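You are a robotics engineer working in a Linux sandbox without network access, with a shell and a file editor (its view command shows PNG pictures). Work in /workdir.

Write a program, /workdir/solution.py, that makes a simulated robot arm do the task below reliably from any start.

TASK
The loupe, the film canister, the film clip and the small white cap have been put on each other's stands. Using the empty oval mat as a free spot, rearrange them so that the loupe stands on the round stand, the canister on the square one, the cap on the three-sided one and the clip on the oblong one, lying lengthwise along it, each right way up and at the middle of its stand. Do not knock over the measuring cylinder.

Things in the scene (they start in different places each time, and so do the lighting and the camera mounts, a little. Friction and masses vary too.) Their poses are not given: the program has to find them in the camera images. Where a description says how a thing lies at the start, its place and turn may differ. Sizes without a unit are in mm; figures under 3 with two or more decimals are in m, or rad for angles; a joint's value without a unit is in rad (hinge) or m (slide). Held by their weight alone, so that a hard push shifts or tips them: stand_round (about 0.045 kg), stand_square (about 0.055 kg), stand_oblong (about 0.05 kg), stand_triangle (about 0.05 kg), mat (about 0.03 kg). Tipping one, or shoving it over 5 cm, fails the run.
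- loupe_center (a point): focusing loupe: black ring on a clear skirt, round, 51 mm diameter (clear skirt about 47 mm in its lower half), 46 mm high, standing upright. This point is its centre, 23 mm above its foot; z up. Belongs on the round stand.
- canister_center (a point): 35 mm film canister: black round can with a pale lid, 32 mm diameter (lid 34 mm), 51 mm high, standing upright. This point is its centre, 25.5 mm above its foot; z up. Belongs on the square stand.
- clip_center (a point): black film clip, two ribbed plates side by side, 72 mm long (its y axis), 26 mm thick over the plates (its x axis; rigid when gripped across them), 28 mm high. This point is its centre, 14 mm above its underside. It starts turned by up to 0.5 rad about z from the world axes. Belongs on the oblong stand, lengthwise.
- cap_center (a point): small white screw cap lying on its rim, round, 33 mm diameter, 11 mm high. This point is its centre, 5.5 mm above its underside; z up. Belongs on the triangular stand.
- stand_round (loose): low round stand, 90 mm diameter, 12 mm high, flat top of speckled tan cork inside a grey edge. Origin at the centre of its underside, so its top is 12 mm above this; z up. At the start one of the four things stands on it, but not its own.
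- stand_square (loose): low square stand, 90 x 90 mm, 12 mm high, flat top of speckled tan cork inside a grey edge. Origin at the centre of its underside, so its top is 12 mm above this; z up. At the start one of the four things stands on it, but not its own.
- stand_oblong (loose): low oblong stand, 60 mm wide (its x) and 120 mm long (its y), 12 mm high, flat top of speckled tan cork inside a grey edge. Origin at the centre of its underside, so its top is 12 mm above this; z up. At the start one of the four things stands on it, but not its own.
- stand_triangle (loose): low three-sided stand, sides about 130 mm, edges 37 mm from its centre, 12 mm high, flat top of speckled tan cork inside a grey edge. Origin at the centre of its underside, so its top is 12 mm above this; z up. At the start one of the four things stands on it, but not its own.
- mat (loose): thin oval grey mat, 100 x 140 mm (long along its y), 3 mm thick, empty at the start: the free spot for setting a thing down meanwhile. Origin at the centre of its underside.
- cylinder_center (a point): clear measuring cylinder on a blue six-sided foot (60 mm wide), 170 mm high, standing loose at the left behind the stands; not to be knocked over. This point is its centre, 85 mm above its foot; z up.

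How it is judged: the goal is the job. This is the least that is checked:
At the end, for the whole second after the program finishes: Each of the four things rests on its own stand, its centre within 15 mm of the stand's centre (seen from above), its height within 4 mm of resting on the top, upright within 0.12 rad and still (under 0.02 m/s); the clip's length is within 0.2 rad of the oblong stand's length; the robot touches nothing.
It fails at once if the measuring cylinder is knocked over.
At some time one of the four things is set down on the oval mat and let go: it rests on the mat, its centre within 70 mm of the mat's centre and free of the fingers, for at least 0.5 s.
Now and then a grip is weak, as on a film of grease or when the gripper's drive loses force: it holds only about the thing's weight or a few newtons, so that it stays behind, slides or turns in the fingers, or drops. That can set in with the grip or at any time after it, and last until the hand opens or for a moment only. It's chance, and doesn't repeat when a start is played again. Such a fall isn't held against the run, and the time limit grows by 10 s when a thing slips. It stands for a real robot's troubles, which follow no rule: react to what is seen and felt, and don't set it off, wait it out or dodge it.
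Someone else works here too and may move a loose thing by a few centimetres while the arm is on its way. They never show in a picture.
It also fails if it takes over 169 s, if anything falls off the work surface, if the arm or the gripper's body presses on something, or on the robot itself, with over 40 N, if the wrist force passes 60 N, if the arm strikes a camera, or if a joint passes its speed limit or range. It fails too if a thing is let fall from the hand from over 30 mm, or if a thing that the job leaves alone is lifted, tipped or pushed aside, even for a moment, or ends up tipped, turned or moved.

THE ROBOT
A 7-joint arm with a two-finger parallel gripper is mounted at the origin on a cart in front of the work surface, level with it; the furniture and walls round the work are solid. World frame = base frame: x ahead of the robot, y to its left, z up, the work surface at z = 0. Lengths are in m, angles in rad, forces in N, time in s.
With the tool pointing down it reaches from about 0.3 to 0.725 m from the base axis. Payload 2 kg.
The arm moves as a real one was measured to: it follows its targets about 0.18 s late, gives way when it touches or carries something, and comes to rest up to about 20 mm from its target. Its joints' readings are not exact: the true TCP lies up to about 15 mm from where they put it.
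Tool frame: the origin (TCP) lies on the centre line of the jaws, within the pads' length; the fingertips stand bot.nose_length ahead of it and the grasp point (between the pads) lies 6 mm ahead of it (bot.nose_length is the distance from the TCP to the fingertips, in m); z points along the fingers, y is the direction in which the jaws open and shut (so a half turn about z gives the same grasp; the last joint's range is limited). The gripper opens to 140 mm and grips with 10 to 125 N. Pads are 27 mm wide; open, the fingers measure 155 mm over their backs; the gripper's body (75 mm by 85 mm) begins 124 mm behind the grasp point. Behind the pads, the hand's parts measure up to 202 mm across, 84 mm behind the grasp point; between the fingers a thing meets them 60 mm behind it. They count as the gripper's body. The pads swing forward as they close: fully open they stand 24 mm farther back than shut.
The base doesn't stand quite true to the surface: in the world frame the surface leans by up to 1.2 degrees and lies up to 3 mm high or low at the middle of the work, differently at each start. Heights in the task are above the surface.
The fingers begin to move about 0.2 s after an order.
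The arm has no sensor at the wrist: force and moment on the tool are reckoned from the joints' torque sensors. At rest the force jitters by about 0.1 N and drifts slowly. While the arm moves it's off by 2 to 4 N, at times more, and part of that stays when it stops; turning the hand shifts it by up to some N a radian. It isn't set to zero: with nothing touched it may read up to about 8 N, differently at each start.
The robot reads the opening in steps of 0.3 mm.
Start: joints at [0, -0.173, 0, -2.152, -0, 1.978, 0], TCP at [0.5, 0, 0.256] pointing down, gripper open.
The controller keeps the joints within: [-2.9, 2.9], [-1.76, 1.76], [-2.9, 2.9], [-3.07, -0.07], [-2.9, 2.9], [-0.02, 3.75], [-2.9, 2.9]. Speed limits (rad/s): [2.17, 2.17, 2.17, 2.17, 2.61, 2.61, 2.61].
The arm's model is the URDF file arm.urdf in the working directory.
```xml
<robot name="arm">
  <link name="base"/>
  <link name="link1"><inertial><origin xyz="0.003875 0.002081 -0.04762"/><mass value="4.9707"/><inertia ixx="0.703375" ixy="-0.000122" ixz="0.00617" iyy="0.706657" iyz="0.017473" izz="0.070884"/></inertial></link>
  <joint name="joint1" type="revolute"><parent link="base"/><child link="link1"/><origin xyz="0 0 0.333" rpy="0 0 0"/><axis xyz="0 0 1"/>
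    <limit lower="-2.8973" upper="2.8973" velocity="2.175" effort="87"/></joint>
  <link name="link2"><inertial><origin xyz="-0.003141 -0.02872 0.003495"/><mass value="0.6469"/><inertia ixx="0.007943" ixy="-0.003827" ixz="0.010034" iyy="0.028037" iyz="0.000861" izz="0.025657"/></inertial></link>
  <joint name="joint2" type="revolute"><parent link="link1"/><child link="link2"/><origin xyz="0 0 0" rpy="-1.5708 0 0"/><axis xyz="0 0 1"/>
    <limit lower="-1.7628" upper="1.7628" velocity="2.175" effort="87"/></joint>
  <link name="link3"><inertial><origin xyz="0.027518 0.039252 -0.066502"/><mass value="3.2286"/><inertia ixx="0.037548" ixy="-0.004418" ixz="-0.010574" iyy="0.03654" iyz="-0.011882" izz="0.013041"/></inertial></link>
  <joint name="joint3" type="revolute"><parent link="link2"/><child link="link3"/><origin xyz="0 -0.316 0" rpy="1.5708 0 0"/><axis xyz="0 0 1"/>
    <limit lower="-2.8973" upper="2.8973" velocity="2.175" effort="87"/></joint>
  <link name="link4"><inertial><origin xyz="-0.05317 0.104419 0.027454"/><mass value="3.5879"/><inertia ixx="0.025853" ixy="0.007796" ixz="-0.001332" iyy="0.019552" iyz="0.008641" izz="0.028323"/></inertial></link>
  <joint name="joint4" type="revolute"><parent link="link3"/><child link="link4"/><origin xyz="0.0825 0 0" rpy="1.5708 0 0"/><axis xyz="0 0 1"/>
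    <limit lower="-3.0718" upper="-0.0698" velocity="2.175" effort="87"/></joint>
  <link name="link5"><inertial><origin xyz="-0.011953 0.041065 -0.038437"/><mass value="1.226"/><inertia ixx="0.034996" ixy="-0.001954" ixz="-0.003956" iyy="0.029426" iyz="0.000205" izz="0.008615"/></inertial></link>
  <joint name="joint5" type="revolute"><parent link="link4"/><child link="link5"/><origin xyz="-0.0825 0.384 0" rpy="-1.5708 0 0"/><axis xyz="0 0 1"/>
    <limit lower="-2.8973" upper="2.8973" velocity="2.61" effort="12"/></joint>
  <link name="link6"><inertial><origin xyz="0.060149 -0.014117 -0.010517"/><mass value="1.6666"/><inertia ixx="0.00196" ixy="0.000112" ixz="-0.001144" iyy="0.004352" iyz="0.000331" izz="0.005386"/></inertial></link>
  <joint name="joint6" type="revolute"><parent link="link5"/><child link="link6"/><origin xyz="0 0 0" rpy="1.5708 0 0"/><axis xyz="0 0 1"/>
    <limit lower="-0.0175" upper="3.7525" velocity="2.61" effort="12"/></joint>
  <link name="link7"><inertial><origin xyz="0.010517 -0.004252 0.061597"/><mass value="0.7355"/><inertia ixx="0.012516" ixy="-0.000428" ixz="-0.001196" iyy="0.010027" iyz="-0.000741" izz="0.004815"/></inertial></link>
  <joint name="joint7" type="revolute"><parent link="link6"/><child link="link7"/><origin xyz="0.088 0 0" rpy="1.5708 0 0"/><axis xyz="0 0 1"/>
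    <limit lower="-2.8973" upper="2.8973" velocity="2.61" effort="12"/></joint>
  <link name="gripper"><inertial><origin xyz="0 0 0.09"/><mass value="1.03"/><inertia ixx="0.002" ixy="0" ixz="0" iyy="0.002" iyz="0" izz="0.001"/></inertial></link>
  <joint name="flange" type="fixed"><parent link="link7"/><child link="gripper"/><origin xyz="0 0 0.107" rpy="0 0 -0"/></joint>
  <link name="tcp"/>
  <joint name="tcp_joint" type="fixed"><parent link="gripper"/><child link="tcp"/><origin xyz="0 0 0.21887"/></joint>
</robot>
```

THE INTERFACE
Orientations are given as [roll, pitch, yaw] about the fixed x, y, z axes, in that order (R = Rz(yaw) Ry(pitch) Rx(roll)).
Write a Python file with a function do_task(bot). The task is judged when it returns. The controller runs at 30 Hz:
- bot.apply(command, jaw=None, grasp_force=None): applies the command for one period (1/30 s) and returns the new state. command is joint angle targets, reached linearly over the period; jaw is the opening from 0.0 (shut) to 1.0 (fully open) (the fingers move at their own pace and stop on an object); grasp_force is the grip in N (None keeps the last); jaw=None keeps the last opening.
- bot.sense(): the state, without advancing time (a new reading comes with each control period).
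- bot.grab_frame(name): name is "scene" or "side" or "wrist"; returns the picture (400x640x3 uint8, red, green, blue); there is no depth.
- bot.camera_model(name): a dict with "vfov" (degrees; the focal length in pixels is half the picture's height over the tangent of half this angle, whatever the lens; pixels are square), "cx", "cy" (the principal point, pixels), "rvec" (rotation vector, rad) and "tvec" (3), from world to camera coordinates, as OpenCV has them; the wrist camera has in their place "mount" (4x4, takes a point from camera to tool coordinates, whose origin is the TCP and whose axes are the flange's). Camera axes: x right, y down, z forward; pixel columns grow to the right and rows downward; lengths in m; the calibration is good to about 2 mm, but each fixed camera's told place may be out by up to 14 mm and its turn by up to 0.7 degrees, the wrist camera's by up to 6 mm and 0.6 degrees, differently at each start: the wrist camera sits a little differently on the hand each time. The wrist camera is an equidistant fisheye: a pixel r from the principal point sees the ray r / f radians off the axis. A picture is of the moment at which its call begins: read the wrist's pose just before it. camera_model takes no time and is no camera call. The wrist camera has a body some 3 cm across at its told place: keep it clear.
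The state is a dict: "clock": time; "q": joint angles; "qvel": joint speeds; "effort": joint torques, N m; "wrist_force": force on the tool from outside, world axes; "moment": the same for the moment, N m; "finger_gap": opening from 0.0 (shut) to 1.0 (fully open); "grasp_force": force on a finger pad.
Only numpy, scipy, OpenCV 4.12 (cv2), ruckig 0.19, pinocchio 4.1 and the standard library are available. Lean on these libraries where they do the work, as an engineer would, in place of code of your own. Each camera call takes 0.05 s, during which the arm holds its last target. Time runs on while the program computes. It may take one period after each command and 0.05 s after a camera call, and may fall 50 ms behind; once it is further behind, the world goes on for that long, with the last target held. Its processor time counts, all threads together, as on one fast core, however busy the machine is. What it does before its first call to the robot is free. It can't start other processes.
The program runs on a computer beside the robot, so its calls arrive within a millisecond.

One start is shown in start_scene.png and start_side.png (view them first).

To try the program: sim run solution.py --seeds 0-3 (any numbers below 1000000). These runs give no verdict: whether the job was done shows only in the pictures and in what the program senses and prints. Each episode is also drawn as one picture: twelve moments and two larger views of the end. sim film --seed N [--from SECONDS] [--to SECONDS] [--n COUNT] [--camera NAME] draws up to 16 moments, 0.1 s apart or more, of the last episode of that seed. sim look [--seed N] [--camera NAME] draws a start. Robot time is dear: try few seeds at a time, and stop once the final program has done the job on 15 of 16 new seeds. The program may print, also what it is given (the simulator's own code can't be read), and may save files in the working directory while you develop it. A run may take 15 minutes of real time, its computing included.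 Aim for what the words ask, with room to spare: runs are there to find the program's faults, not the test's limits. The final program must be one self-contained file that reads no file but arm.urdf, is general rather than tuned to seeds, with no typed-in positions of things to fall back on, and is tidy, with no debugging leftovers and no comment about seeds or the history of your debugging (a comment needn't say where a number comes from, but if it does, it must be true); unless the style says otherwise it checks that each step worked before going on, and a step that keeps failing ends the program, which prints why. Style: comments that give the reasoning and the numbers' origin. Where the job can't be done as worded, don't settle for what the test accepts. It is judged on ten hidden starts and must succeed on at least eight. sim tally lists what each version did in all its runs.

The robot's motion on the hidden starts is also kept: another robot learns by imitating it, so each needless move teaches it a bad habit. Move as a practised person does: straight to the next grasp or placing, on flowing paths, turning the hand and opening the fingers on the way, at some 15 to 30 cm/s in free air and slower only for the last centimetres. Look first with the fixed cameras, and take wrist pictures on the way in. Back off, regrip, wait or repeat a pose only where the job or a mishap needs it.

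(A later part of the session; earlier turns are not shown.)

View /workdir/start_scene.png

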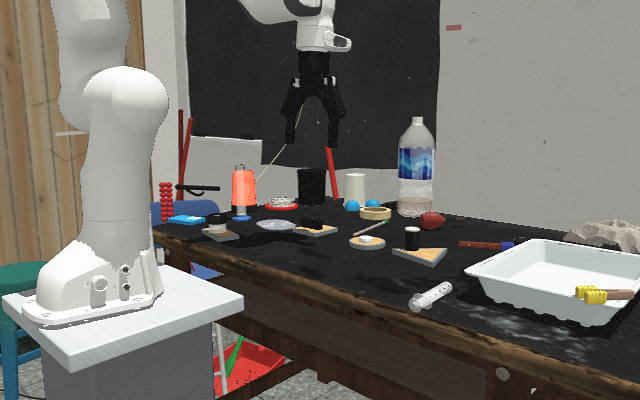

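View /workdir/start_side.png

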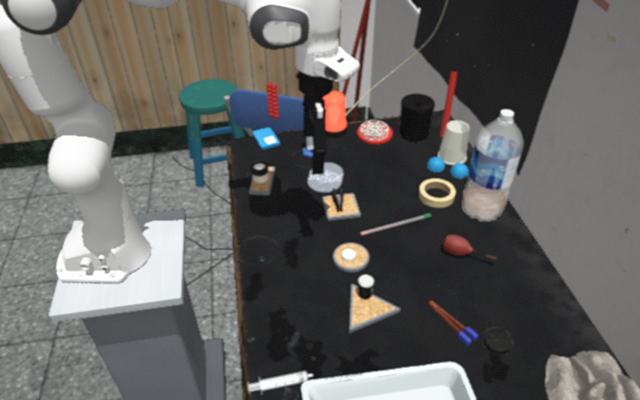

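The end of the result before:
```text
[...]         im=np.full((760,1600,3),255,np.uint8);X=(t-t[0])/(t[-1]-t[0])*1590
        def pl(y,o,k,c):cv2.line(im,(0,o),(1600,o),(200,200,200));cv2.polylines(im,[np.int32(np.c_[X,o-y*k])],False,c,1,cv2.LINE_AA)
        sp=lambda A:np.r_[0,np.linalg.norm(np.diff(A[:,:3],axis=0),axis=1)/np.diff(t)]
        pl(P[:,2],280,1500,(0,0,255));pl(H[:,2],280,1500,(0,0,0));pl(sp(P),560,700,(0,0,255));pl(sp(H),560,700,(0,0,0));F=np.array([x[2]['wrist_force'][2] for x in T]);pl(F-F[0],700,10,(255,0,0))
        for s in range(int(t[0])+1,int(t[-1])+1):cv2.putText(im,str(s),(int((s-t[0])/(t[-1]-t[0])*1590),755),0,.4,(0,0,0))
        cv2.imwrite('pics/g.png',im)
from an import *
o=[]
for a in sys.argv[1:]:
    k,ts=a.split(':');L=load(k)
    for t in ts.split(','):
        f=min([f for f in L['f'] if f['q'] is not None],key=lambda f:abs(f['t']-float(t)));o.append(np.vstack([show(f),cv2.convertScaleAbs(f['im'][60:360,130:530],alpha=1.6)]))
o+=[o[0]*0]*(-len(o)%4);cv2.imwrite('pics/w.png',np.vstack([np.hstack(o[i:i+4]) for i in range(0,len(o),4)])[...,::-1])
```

View /workdir/pics/film_163_2010.png

```bash
cd /workdir && grep -v drawn fin1.txt | cut -c1-200; sim tally --help 2>&1 | head
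```

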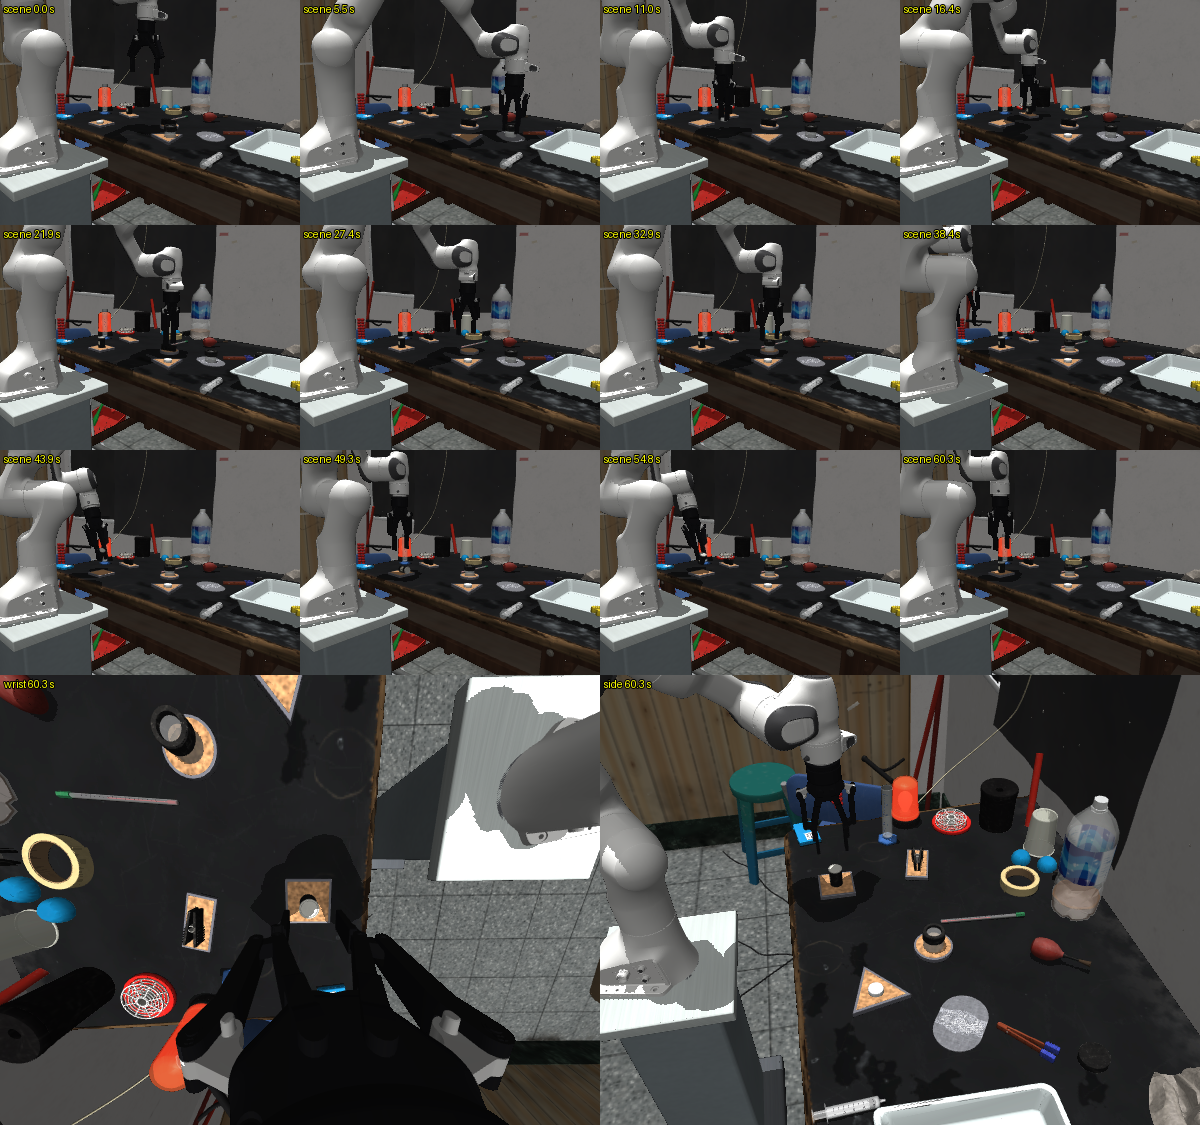

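```text
seed 2000: ran (32.46 s, 0.69 s of it while the program computed)
  peaks (forces smoothed over 0.04 s; joint_speed as a share of its limit): {'wrist_N': 9.8, 'joint_speed': 0.43}
  printed:
    done: each thing was seen at the middle of its own stand
seed 2001: ran (40.58 s, 0.72 s of it while the program computed)
  peaks (forces smoothed over 0.04 s; joint_speed as a share of its limit): {'wrist_N': 10.55, 'joint_speed': 0.55}
  printed:
    done: each thing was seen at the middle of its own stand
seed 2002: ran (48.09 s, 0.64 s of it while the program computed)
  peaks (forces smoothed over 0.04 s; joint_speed as a share of its limit): {'wrist_N': 8.18, 'joint_speed': 0.49}
  printed:
    the clip needs another look
    done: each thing was seen at the middle of its own stand
seed 2003: ran (38.53 s, 0.72 s of it while the program computed)
  peaks (forces smoothed over 0.04 s; joint_speed as a share of its limit): {'wrist_N': 11.52, 'joint_speed': 0.52}
  printed:
    done: each thing was seen at the middle of its own stand
seed 2004: ran (42.7 s, 0.7 s of it while the program computed)
  peaks (forces smoothed over 0.04 s; joint_speed as a share of its limit): {'wrist_N': 8.84, 'joint_speed': 0.46}
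  printed:
    done: each thing was seen at the middle of its own stand
seed 2005: ran (37.97 s, 0.68 s of it while the program computed)
  peaks (forces smoothed over 0.04 s; joint_speed as a share of its limit): {'wrist_N': 10.77, 'joint_speed': 0.74}
  printed:
    the loupe slipped from the fingers
    done: each thing was seen at the middle of its own stand
seed 2006: ran (40.3 s, 0.88 s of it while the program computed)
  peaks (forces smoothed over 0.04 s; joint_speed as a share of its limit): {'wrist_N': 9.18, 'joint_speed': 0.53}
  printed:
    done: each thing was seen at the middle of its own stand
seed 2007: ran (41.37 s, 0.72 s of it while the program computed)
  peaks (forces smoothed over 0.04 s; joint_speed as a share of its limit): {'wrist_N': 9.12, 'joint_speed': 0.72}
  printed:
    done: each thing was seen at the middle of its own stand
8 run
usage: sim tally [-h] [program]

positional arguments:
  program

options:
  -h, --help  show this help message and exit
```

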